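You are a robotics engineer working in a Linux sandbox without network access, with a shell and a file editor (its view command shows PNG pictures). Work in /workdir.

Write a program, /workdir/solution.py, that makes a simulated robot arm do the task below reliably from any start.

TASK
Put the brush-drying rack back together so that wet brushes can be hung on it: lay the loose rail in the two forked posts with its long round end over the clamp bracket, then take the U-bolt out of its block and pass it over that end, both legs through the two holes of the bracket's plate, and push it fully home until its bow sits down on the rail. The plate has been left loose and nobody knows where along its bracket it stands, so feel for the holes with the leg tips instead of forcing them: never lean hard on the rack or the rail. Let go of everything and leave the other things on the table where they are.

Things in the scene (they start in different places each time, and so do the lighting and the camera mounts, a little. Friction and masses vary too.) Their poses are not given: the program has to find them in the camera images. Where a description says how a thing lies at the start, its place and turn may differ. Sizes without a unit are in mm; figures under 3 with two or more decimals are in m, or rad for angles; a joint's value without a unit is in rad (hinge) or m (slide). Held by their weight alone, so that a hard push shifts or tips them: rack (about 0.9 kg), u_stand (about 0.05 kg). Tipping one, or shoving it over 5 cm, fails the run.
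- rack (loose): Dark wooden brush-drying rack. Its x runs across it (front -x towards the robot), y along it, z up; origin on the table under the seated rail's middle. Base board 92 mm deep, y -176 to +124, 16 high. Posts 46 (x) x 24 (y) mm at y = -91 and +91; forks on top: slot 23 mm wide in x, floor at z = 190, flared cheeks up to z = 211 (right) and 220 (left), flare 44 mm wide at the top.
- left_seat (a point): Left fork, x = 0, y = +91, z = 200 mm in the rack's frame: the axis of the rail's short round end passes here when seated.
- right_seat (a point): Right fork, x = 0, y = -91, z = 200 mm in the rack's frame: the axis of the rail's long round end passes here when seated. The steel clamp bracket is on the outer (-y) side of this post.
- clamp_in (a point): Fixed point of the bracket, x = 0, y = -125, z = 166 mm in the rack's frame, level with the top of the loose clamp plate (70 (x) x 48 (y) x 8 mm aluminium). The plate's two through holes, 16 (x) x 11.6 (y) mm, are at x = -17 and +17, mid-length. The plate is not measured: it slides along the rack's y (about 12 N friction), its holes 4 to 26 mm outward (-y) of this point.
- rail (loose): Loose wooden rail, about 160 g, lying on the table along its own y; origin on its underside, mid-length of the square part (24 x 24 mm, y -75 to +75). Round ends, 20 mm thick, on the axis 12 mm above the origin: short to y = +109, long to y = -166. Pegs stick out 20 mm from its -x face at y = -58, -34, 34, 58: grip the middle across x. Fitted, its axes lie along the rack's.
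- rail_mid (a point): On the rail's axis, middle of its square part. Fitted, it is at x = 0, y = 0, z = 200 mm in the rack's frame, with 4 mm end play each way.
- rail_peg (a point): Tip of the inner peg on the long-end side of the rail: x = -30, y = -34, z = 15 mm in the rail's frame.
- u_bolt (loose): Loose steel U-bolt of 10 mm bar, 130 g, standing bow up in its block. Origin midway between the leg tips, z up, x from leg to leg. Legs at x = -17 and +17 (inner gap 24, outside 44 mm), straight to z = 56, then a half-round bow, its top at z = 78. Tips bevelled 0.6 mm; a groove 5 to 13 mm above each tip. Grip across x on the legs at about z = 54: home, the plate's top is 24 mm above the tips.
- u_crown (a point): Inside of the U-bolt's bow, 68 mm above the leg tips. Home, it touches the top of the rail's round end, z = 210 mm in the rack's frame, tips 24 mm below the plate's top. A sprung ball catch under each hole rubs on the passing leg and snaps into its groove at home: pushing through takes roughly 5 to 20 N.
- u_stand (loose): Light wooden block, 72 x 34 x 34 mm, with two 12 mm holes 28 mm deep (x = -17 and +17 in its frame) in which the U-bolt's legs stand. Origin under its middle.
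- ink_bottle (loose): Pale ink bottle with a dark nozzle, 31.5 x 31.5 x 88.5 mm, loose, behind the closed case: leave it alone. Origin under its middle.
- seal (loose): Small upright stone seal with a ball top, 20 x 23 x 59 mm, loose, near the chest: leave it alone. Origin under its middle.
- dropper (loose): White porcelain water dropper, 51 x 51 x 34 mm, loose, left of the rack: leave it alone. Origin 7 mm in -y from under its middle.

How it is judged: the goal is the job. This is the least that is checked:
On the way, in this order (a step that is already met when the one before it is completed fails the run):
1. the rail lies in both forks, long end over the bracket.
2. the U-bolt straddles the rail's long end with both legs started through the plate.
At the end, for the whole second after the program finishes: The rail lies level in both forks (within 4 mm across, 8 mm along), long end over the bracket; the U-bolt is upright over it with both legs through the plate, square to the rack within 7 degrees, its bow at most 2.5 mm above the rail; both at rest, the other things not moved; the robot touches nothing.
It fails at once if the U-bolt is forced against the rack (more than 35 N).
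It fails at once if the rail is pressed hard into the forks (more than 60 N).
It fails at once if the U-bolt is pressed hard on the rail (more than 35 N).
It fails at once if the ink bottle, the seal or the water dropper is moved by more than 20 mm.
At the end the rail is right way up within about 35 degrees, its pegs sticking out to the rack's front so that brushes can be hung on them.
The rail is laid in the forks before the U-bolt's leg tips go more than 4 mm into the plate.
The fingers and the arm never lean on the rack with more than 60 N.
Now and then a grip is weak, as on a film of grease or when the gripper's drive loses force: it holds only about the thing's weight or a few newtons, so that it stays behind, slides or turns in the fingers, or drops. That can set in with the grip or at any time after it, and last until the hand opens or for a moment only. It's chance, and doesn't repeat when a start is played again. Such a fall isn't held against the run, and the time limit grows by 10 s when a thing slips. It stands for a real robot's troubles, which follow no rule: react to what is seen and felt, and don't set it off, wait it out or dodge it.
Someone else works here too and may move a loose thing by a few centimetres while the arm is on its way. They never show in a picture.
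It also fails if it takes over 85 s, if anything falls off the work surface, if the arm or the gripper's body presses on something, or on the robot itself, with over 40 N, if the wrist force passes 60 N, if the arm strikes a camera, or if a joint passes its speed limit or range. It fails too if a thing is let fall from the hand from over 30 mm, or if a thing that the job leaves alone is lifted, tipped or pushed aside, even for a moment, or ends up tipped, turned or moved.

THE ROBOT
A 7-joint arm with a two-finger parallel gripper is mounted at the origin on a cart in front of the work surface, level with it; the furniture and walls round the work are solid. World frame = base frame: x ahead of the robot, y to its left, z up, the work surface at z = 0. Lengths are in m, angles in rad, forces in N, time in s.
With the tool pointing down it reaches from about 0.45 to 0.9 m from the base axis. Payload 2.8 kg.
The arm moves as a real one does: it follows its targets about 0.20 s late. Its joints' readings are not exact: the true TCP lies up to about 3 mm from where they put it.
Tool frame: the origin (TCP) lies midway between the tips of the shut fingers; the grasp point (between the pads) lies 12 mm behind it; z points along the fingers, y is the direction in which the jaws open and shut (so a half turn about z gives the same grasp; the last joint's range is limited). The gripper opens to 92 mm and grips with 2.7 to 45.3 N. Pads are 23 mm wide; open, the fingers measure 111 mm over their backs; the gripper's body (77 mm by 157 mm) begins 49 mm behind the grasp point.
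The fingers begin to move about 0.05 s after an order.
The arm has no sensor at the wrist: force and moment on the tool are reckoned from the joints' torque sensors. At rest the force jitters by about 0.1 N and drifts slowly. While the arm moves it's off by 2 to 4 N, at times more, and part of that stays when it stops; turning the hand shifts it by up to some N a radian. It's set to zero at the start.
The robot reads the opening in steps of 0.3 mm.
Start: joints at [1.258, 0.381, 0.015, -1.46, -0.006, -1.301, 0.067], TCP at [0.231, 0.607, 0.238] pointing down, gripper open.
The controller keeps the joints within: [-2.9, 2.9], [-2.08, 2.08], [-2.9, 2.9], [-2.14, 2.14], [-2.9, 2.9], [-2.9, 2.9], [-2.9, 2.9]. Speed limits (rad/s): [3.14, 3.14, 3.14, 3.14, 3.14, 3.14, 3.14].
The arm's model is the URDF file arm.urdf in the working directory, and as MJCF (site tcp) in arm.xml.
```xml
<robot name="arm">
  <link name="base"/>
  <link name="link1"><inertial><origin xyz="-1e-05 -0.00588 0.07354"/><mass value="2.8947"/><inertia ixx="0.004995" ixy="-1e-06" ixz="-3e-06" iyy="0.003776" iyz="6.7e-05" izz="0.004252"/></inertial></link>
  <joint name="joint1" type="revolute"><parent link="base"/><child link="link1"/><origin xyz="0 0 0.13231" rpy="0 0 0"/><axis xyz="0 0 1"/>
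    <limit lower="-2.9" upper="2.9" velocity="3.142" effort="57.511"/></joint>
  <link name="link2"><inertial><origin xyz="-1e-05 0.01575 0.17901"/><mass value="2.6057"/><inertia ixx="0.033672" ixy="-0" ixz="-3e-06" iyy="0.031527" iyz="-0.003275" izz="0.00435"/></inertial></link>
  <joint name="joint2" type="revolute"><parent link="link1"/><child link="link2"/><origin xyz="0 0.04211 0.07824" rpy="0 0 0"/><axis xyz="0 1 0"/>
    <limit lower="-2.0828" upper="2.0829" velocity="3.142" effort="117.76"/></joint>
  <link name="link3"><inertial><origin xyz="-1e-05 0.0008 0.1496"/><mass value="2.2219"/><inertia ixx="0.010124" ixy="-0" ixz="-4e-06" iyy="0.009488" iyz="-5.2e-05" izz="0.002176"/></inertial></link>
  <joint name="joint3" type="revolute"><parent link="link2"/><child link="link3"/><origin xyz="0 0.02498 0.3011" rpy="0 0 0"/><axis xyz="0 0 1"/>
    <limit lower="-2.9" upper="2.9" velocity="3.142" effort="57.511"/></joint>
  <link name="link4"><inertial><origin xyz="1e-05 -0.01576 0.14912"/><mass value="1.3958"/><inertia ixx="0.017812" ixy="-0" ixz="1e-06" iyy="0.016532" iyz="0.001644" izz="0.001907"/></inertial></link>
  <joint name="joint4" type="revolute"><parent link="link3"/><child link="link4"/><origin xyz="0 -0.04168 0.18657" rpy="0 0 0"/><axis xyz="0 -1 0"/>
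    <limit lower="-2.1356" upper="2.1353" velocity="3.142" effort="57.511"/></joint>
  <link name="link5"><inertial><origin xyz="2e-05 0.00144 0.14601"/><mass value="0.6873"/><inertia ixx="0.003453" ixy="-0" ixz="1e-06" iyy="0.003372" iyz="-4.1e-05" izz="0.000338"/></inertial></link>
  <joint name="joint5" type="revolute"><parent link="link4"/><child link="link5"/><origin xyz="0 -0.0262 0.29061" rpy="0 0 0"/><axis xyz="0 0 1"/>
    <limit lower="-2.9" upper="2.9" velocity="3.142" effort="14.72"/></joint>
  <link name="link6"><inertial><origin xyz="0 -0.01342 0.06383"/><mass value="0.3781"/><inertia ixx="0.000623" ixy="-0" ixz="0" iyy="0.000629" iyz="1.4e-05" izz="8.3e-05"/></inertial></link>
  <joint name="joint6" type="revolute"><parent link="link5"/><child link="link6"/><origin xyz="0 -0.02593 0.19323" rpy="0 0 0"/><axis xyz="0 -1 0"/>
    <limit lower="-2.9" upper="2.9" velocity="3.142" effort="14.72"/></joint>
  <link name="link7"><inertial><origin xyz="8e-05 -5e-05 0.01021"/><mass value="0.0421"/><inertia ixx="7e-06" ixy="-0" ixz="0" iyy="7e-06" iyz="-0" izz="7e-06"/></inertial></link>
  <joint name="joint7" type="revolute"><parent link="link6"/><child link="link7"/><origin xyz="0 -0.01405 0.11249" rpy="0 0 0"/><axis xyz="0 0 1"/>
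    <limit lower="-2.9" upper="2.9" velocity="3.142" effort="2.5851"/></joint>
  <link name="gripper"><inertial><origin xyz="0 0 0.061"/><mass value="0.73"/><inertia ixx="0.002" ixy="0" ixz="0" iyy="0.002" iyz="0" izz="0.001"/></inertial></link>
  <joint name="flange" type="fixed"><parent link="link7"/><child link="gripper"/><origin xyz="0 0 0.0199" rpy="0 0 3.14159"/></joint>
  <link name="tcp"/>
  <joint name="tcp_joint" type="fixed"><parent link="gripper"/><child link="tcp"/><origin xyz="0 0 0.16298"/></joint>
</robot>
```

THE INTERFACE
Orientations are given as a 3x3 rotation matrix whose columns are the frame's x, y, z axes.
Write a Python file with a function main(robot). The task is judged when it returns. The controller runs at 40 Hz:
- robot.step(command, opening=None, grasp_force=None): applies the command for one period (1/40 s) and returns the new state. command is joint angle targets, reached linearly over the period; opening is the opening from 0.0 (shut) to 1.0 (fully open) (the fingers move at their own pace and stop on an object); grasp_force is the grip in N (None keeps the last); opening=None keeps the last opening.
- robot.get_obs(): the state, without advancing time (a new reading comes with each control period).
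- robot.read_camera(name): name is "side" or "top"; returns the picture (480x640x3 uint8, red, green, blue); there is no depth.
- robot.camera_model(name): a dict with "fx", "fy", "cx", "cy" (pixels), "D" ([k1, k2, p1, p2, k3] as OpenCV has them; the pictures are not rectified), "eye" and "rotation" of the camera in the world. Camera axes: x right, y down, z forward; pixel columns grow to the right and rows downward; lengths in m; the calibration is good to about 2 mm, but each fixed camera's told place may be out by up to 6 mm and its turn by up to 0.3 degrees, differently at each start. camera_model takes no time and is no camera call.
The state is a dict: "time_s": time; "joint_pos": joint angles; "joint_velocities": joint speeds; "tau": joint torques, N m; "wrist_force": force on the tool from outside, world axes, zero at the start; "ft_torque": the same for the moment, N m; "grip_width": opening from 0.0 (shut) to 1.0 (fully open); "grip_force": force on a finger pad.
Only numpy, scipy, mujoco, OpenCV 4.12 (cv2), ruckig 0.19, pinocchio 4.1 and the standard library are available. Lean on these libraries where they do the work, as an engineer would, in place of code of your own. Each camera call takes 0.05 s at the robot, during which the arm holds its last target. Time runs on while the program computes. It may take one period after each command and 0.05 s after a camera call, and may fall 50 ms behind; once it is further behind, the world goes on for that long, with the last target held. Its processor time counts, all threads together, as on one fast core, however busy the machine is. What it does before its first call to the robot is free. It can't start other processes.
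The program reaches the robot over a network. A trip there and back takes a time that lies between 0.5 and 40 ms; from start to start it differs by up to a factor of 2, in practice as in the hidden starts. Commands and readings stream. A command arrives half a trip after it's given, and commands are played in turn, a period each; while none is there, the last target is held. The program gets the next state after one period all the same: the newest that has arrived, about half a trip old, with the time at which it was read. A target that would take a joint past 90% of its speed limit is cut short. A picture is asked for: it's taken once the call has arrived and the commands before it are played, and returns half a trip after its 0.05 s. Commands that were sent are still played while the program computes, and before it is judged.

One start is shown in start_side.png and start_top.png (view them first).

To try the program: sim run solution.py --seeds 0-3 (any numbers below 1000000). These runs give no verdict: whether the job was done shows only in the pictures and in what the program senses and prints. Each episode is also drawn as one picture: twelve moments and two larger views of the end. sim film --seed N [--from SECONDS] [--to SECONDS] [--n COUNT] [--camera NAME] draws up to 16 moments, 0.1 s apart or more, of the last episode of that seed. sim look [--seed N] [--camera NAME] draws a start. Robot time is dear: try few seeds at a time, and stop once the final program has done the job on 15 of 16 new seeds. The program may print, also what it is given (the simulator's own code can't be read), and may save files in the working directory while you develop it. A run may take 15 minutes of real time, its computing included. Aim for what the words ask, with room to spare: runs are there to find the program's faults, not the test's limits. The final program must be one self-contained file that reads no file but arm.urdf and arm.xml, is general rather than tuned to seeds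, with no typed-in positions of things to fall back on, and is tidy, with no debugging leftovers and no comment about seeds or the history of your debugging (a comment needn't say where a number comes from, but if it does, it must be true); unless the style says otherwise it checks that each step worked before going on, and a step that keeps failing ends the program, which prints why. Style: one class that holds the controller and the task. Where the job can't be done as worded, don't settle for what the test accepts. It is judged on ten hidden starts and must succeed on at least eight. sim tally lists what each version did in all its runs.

View /workdir/start_side.png

View /workdir/start_top.png

```bash
cd /workdir; ls -la; cat arm.xml; sim --help; sim run --help; nproc; python -V
```

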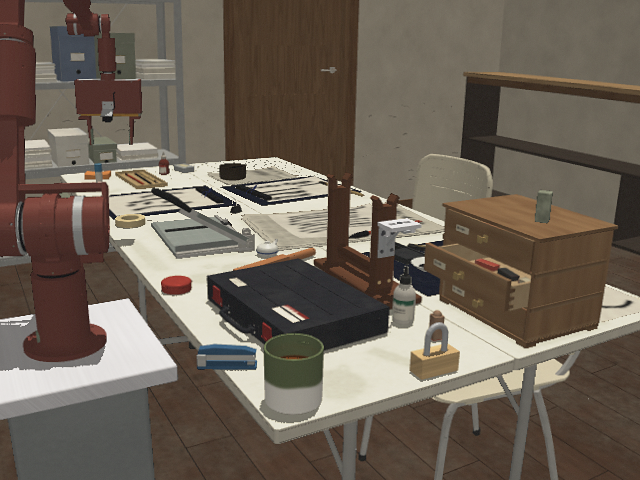

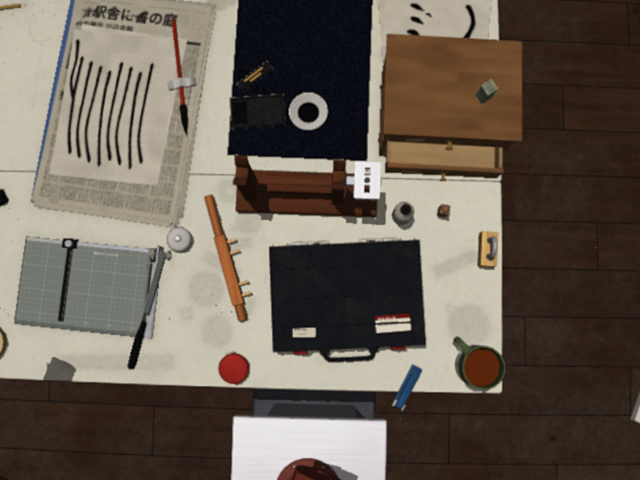

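```text
total 912
drwxr-xr-x  3 agent agent   4096 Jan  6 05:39 .
drwxr-xr-x 23 root  root    4096 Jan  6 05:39 ..
-rw-r--r--  1 agent agent   3458 Jan  1  1970 arm.urdf
-rw-r--r--  1 agent agent   2398 Jan  1  1970 arm.xml
drwxr-xr-x  2 agent agent   4096 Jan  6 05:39 pics
-rw-r--r--  1 agent agent 451216 Jan  1  1970 start_side.png
-rw-r--r--  1 agent agent 454900 Jan  1  1970 start_top.png
<mujoco model="arm">
  <compiler angle="radian" eulerseq="XYZ"/>
  <worldbody>
    <body name="link1" pos="0 0 0.13231" euler="0 0 0">
      <joint name="joint1" axis="0 0 1" range="-2.9 2.9" armature="0.302"/>
      <inertial pos="-1e-05 -0.00588 0.07354" mass="2.8947" fullinertia="0.004995 0.003776 0.004252 -1e-06 -3e-06 6.7e-05"/>
      <body name="link2" pos="0 0.04211 0.07824" euler="0 0 0">
        <joint name="joint2" axis="0 1 0" range="-2.0828 2.0829" armature="0.604"/>
        <inertial pos="-1e-05 0.01575 0.17901" mass="2.6057" fullinertia="0.033672 0.031527 0.00435 -0 -3e-06 -0.003275"/>
        <body name="link3" pos="0 0.02498 0.3011" euler="0 0 0">
          <joint name="joint3" axis="0 0 1" range="-2.9 2.9" armature="0.146"/>
          <inertial pos="-1e-05 0.0008 0.1496" mass="2.2219" fullinertia="0.010124 0.009488 0.002176 -0 -4e-06 -5.2e-05"/>
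          <body name="link4" pos="0 -0.04168 0.18657" euler="0 0 0">
            <joint name="joint4" axis="0 -1 0" range="-2.1356 2.1353" armature="0.16"/>
            <inertial pos="1e-05 -0.01576 0.14912" mass="1.3958" fullinertia="0.017812 0.016532 0.001907 -0 1e-06 0.001644"/>
            <body name="link5" pos="0 -0.0262 0.29061" euler="0 0 0">
              <joint name="joint5" axis="0 0 1" range="-2.9 2.9" armature="0.024"/>
              <inertial pos="2e-05 0.00144 0.14601" mass="0.6873" fullinertia="0.003453 0.003372 0.000338 -0 1e-06 -4.1e-05"/>
              <body name="link6" pos="0 -0.02593 0.19323" euler="0 0 0">
                <joint name="joint6" axis="0 -1 0" range="-2.9 2.9" armature="0.0235"/>
                <inertial pos="0 -0.01342 0.06383" mass="0.3781" fullinertia="0.000623 0.000629 8.3e-05 -0 0 1.4e-05"/>
                <body name="link7" pos="0 -0.01405 0.11249" euler="0 0 0">
                  <joint name="joint7" axis="0 0 1" range="-2.9 2.9" armature="0.00266"/>
                  <inertial pos="8e-05 -5e-05 0.01021" mass="0.0421" fullinertia="7e-06 7e-06 7e-06 -0 0 -0"/>
                  <body name="gripper" pos="0 0 0.0199" euler="0 0 3.14159">
                    <inertial pos="0 0 0.061" mass="0.73" diaginertia="0.002 0.002 0.001"/>
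                    <site name="tcp" pos="0 0 0.16298"/>
                  </body>
                </body>
              </body>
            </body>
          </body>
        </body>
      </body>
    </body>
  </worldbody>
</mujoco>usage: sim [-h] {run,look,film,tally} ...

positional arguments:
  {run,look,film,tally}

options:
  -h, --help            show this help message and exit
usage: sim run [-h] [--seeds SEEDS] [--film] program

positional arguments:
  program

options:
  -h, --help     show this help message and exit
  --seeds SEEDS
  --film
4
Python 3.13.15
```

```bash
cd /workdir; mkdir -p data; cat > grab.py <<'E'
import numpy as np, cv2, pickle, time, glob
def main(robot):
    d={}
    for c in ("side","top"):
        d[c]=robot.read_camera(c); d[c+"_m"]=robot.camera_model(c)
        d[c+"2"]=robot.read_camera(c)
    d['obs']=robot.get_obs()
    n="%.5f"%d['top_m']['eye'][0]
    pickle.dump(d,open(f"data/s_{n}.pkl","wb"))
    print(n,d['side_m'],d['top_m'],d['obs'])
E
time sim run grab.py --seeds 0-1; ls data pics; sim look --help; sim film --help; sim tally
```

```text
seed 0: ran (1.64 s)
  peaks (forces smoothed over 0.04 s; joint_speed as a share of its limit): {'wrist_N': 0.01, 'joint_speed': 0.0}
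  printed:
    0.38123 {'fx': 663.7763837757389, 'fy': 663.7763837757389, 'cx': 327.2845425703523, 'cy': 236.41330696794134, 'D': array([-0.09837054,  0.        ,  0.        ,  0.        ,  0.        ]), 'eye': array([-0.14251811, -1.11531876,  0.51099814]), 'rotation': array([[ 0.84844284, -0.16871189,  0.50167822],
           [-0.52880946, -0.22994538,  0.81699796],
           [-0.02247868, -0.95846827, -0.28431196]])} {'fx': 685.1066054884053, 'fy': 685.1066054884053, 'cx': 321.40600291144443, 'cy': 237.6857863957055, 'D': array([-0.10163506,  0.        ,  0.        ,  0.        ,  0.        ]), 'eye': array([ 0.38122817, -0.0129349 ,  1.44257643]), 'rotation': array([[ 0.00265572, -0.99336358,  0.11498588],
           [-0.99999472, -0.00285337, -0.0015543 ],
           [ 0.00187208, -0.11498114, -0.99336591]])} {'time_s': 0.325, 'joint_pos': array([ 1.25713344,  0.38367824,  0.01767222, -1.4599194 , -0.00310999,
           -1.30087817,  0.06803609]), 'joint_velocities': array([ 1.96184698e-04,  8.46340191e-04,  4.26888744e-05,  2.36639560e-04,
           -3.35343844e-04, -2.15880420e-05,  2.78620015e-05]), 'tau': array([ -0.04068453, -20.91414078,  -0.90598115,  12.10919113,
            -0.50014195,  -0.18098637,   0.04770271]), 'wrist_force': array([-0.06252203, -0.20932545,  0.04120695]), 'ft_torque': array([-0.04640185,  0.01318415,  0.01864623]), 'grip_force': 0.0, 'grip_width': 1.0003603406857393}
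seed 1: ran (1.61 s)
  peaks (forces smoothed over 0.04 s; joint_speed as a share of its limit): {'wrist_N': 0.01, 'joint_speed': 0.0}
  printed:
    0.38100 {'fx': 663.7763837757389, 'fy': 663.7763837757389, 'cx': 327.2845425703523, 'cy': 236.41330696794134, 'D': array([-0.09837054,  0.        ,  0.        ,  0.        ,  0.        ]), 'eye': array([-0.12493581, -1.11032716,  0.53420071]), 'rotation': array([[ 0.85358833, -0.17293746,  0.49140574],
           [-0.52085346, -0.26532809,  0.8113647 ],
           [-0.0099316 , -0.94852182, -0.31655603]])} {'fx': 685.1066054884053, 'fy': 685.1066054884053, 'cx': 321.40600291144443, 'cy': 237.6857863957055, 'D': array([-0.10163506,  0.        ,  0.        ,  0.        ,  0.        ]), 'eye': array([ 0.3810044 , -0.0236255 ,  1.43809268]), 'rotation': array([[-0.01924358, -0.9957109 ,  0.09049575],
           [-0.99980307,  0.01872546, -0.00657095],
           [ 0.0048482 , -0.09060437, -0.99587516]])} {'time_s': 0.3, 'joint_pos': array([ 1.25714473,  0.38369415,  0.01768636, -1.45992046, -0.0031022 ,
           -1.30087952,  0.0680332 ]), 'joint_velocities': array([ 1.95575492e-04, -1.97296899e-04, -1.73846102e-05, -3.91934576e-04,
            7.41653671e-05, -1.60984149e-04, -3.06688025e-05]), 'tau': array([ -0.06475721, -20.97364527,  -0.98353227,  12.08161842,
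            -0.58177147,  -0.3021845 ,   0.05539316]), 'wrist_force': array([-0.06977736,  0.03417417, -0.03732386]), 'ft_torque': array([-0.00691205,  0.00564736,  0.0014731 ]), 'grip_force': 0.0, 'grip_width': 1.0003603406857393}
2 run
data:
s_0.38100.pkl
s_0.38123.pkl

pics:
usage: sim look [-h] [--seed SEED] [--camera CAMERA]

options:
  -h, --help       show this help message and exit
  --seed SEED
  --camera CAMERA
usage: sim film [-h] [--seed SEED] [--from START] [--to STOP] [--n N]
                [--camera CAMERA]

options:
  -h, --help       show this help message and exit
  --seed SEED
  --from START
  --to STOP
  --n N
  --camera CAMERA
version 1, grab.py: 2 runs, on seeds 0-1; peak wrist force 0 N, highest fall 0 mm, largest shift of a thing to be left alone 0 mm
The program as it stands hasn't run.

real	0m7.873s
user	0m0.033s
sys	0m0.005s
```

```bash
cd /workdir; sed -i 's/print(n,.*/print(n)/' grab.py; mv data/s_0.38123.pkl data/0.pkl; mv data/s_0.38100.pkl data/1.pkl; sim run grab.py --seeds 2-15 > g.log; python - <<'E'
import re,os,pickle,cv2,numpy as np
t=open('g.log').read()
for s,n in re.findall(r'seed (\d+):.*?printed:\s+([\d.]+)',t,re.S): os.rename(f'data/s_{n}.pkl',f'data/{s}.pkl')
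D=[pickle.load(open(f'data/{i}.pkl','rb')) for i in range(16)]
cv2.imwrite('pics/tops.png',np.vstack([np.hstack([d['top'][90:420,120:560,::-1] for d in D[i*4:i*4+4]]) for i in range(4)]))
cv2.imwrite('pics/sides.png',np.vstack([np.hstack([d['side'][130:440,140:580,::-1] for d in D[i*4:i*4+4]]) for i in range(4)]))
print(np.std(D[0]['top'].astype(float)-D[0]['top2']),np.std(D[0]['side'].astype(float)-D[0]['side2']))
E
ls pics data
```

View /workdir/pics/tops.png

View /workdir/pics/sides.png

```text
2.227115673788439 1.6976484665757445
data:
0.pkl
1.pkl
10.pkl
11.pkl
12.pkl
13.pkl
14.pkl
15.pkl
2.pkl
3.pkl
4.pkl
5.pkl
6.pkl
7.pkl
8.pkl
9.pkl

pics:
sides.png
tops.png
```

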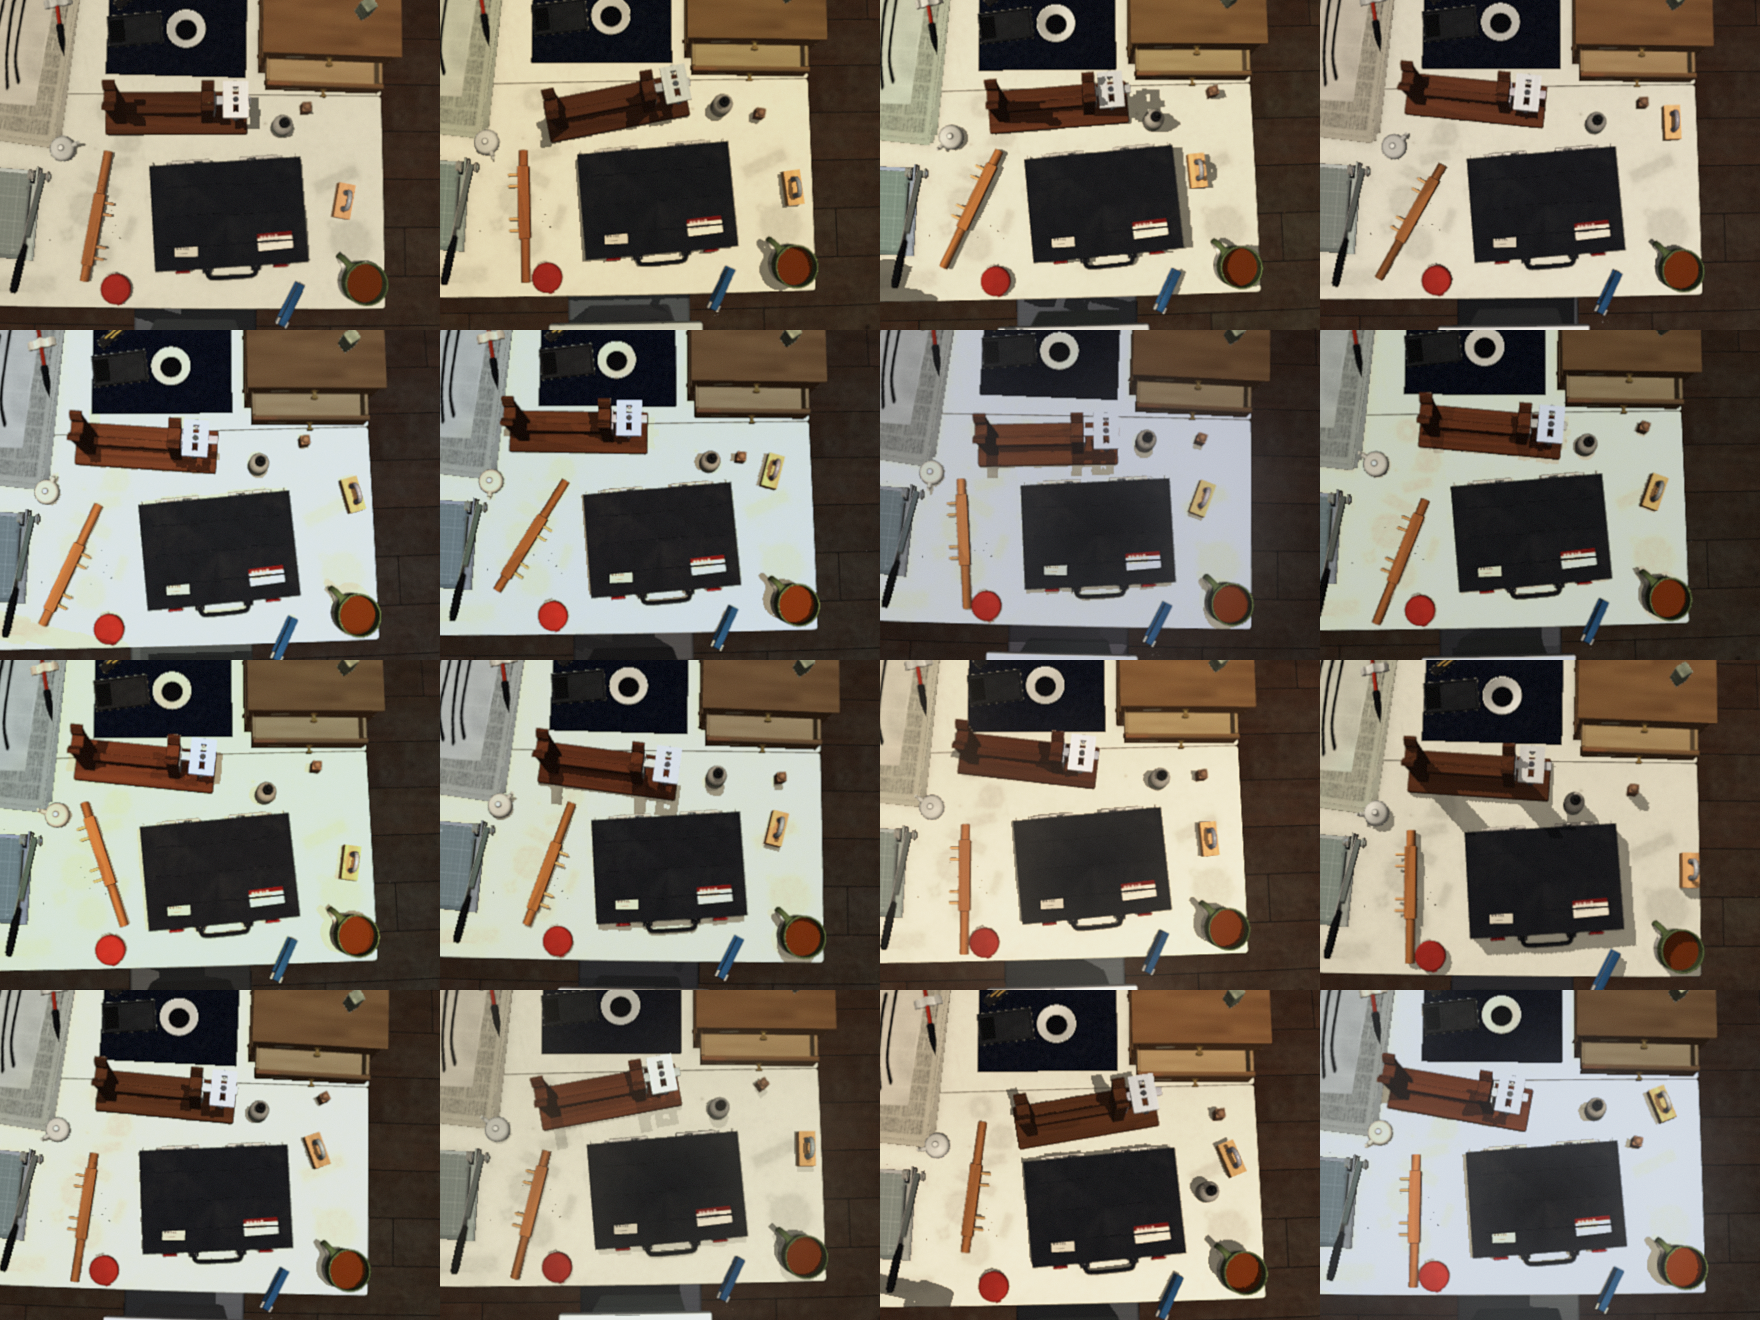

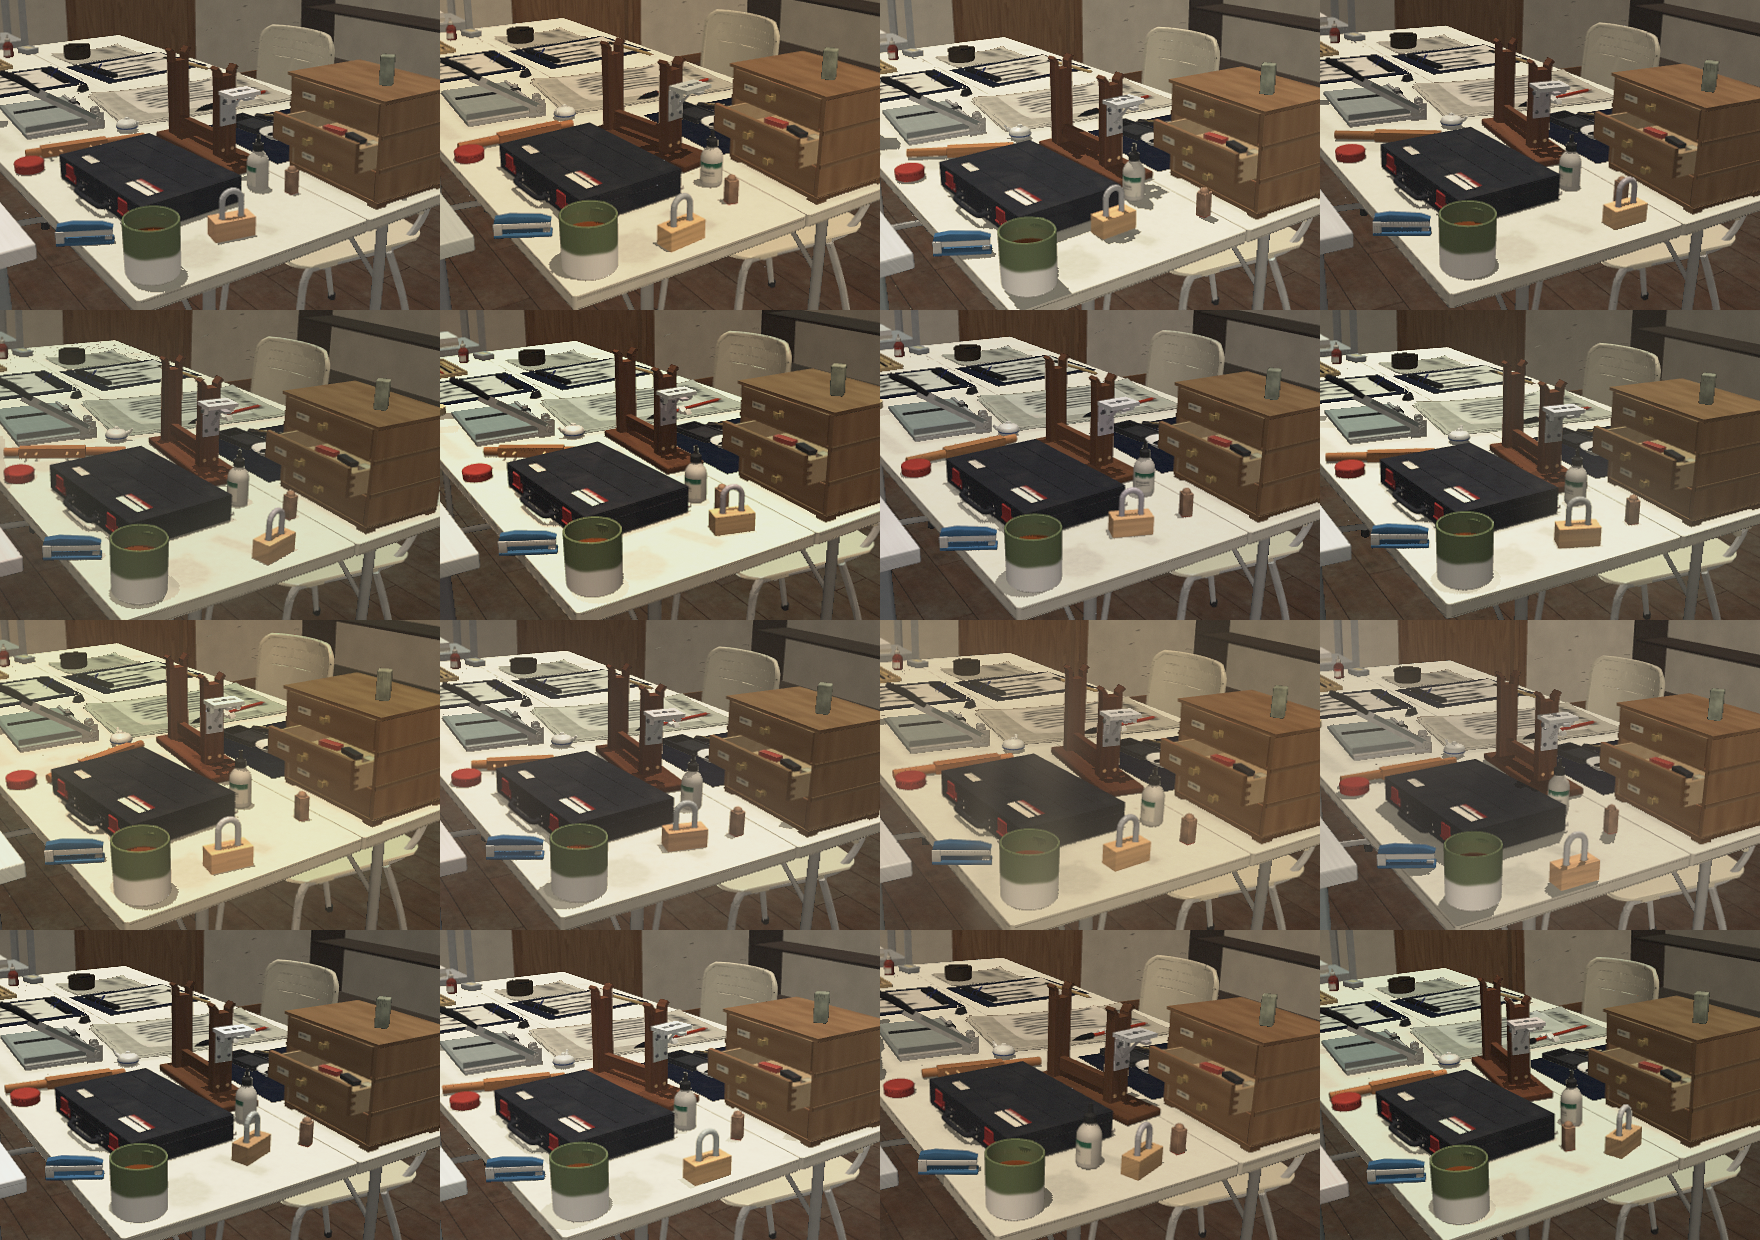

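```bash
cd /workdir; cat > util.py <<'E'
import pickle,cv2,numpy as np
def load(i): return pickle.load(open(f'data/{i}.pkl','rb'))
def crop(im,x,y,w,h,s): return cv2.resize(im[y:y+h,x:x+w,::-1],None,fx=s,fy=s,interpolation=cv2.INTER_CUBIC)
E
python - <<'E'
from util import *
a,b=load(0),load(5)
g=lambda im:(255*(im/255.)**.7).astype(np.uint8)
cv2.imwrite('pics/z1.png',np.vstack([g(crop(a['top'],210,155,180,85,9)),g(crop(b['top'],170,145,180,85,9))]))
cv2.imwrite('pics/z2.png',np.hstack([g(crop(a['side'],290,165,130,160,7)),g(crop(load(14)['side'],305,165,130,160,7))]))
cv2.imwrite('pics/z3.png',np.hstack([crop(a['top'],190,230,60,150,7),np.vstack([crop(a['top'],440,266,50,50,7),crop(b['top'],425,205,50,50,7),crop(load(2)['top'],415,235,50,50,7)]),np.vstack([crop(a['side'],335,308,75,75,7),crop(b['side'],395,290,75,75,7)])]))
E
```

View /workdir/pics/z1.png

View /workdir/pics/z2.png

View /workdir/pics/z3.png

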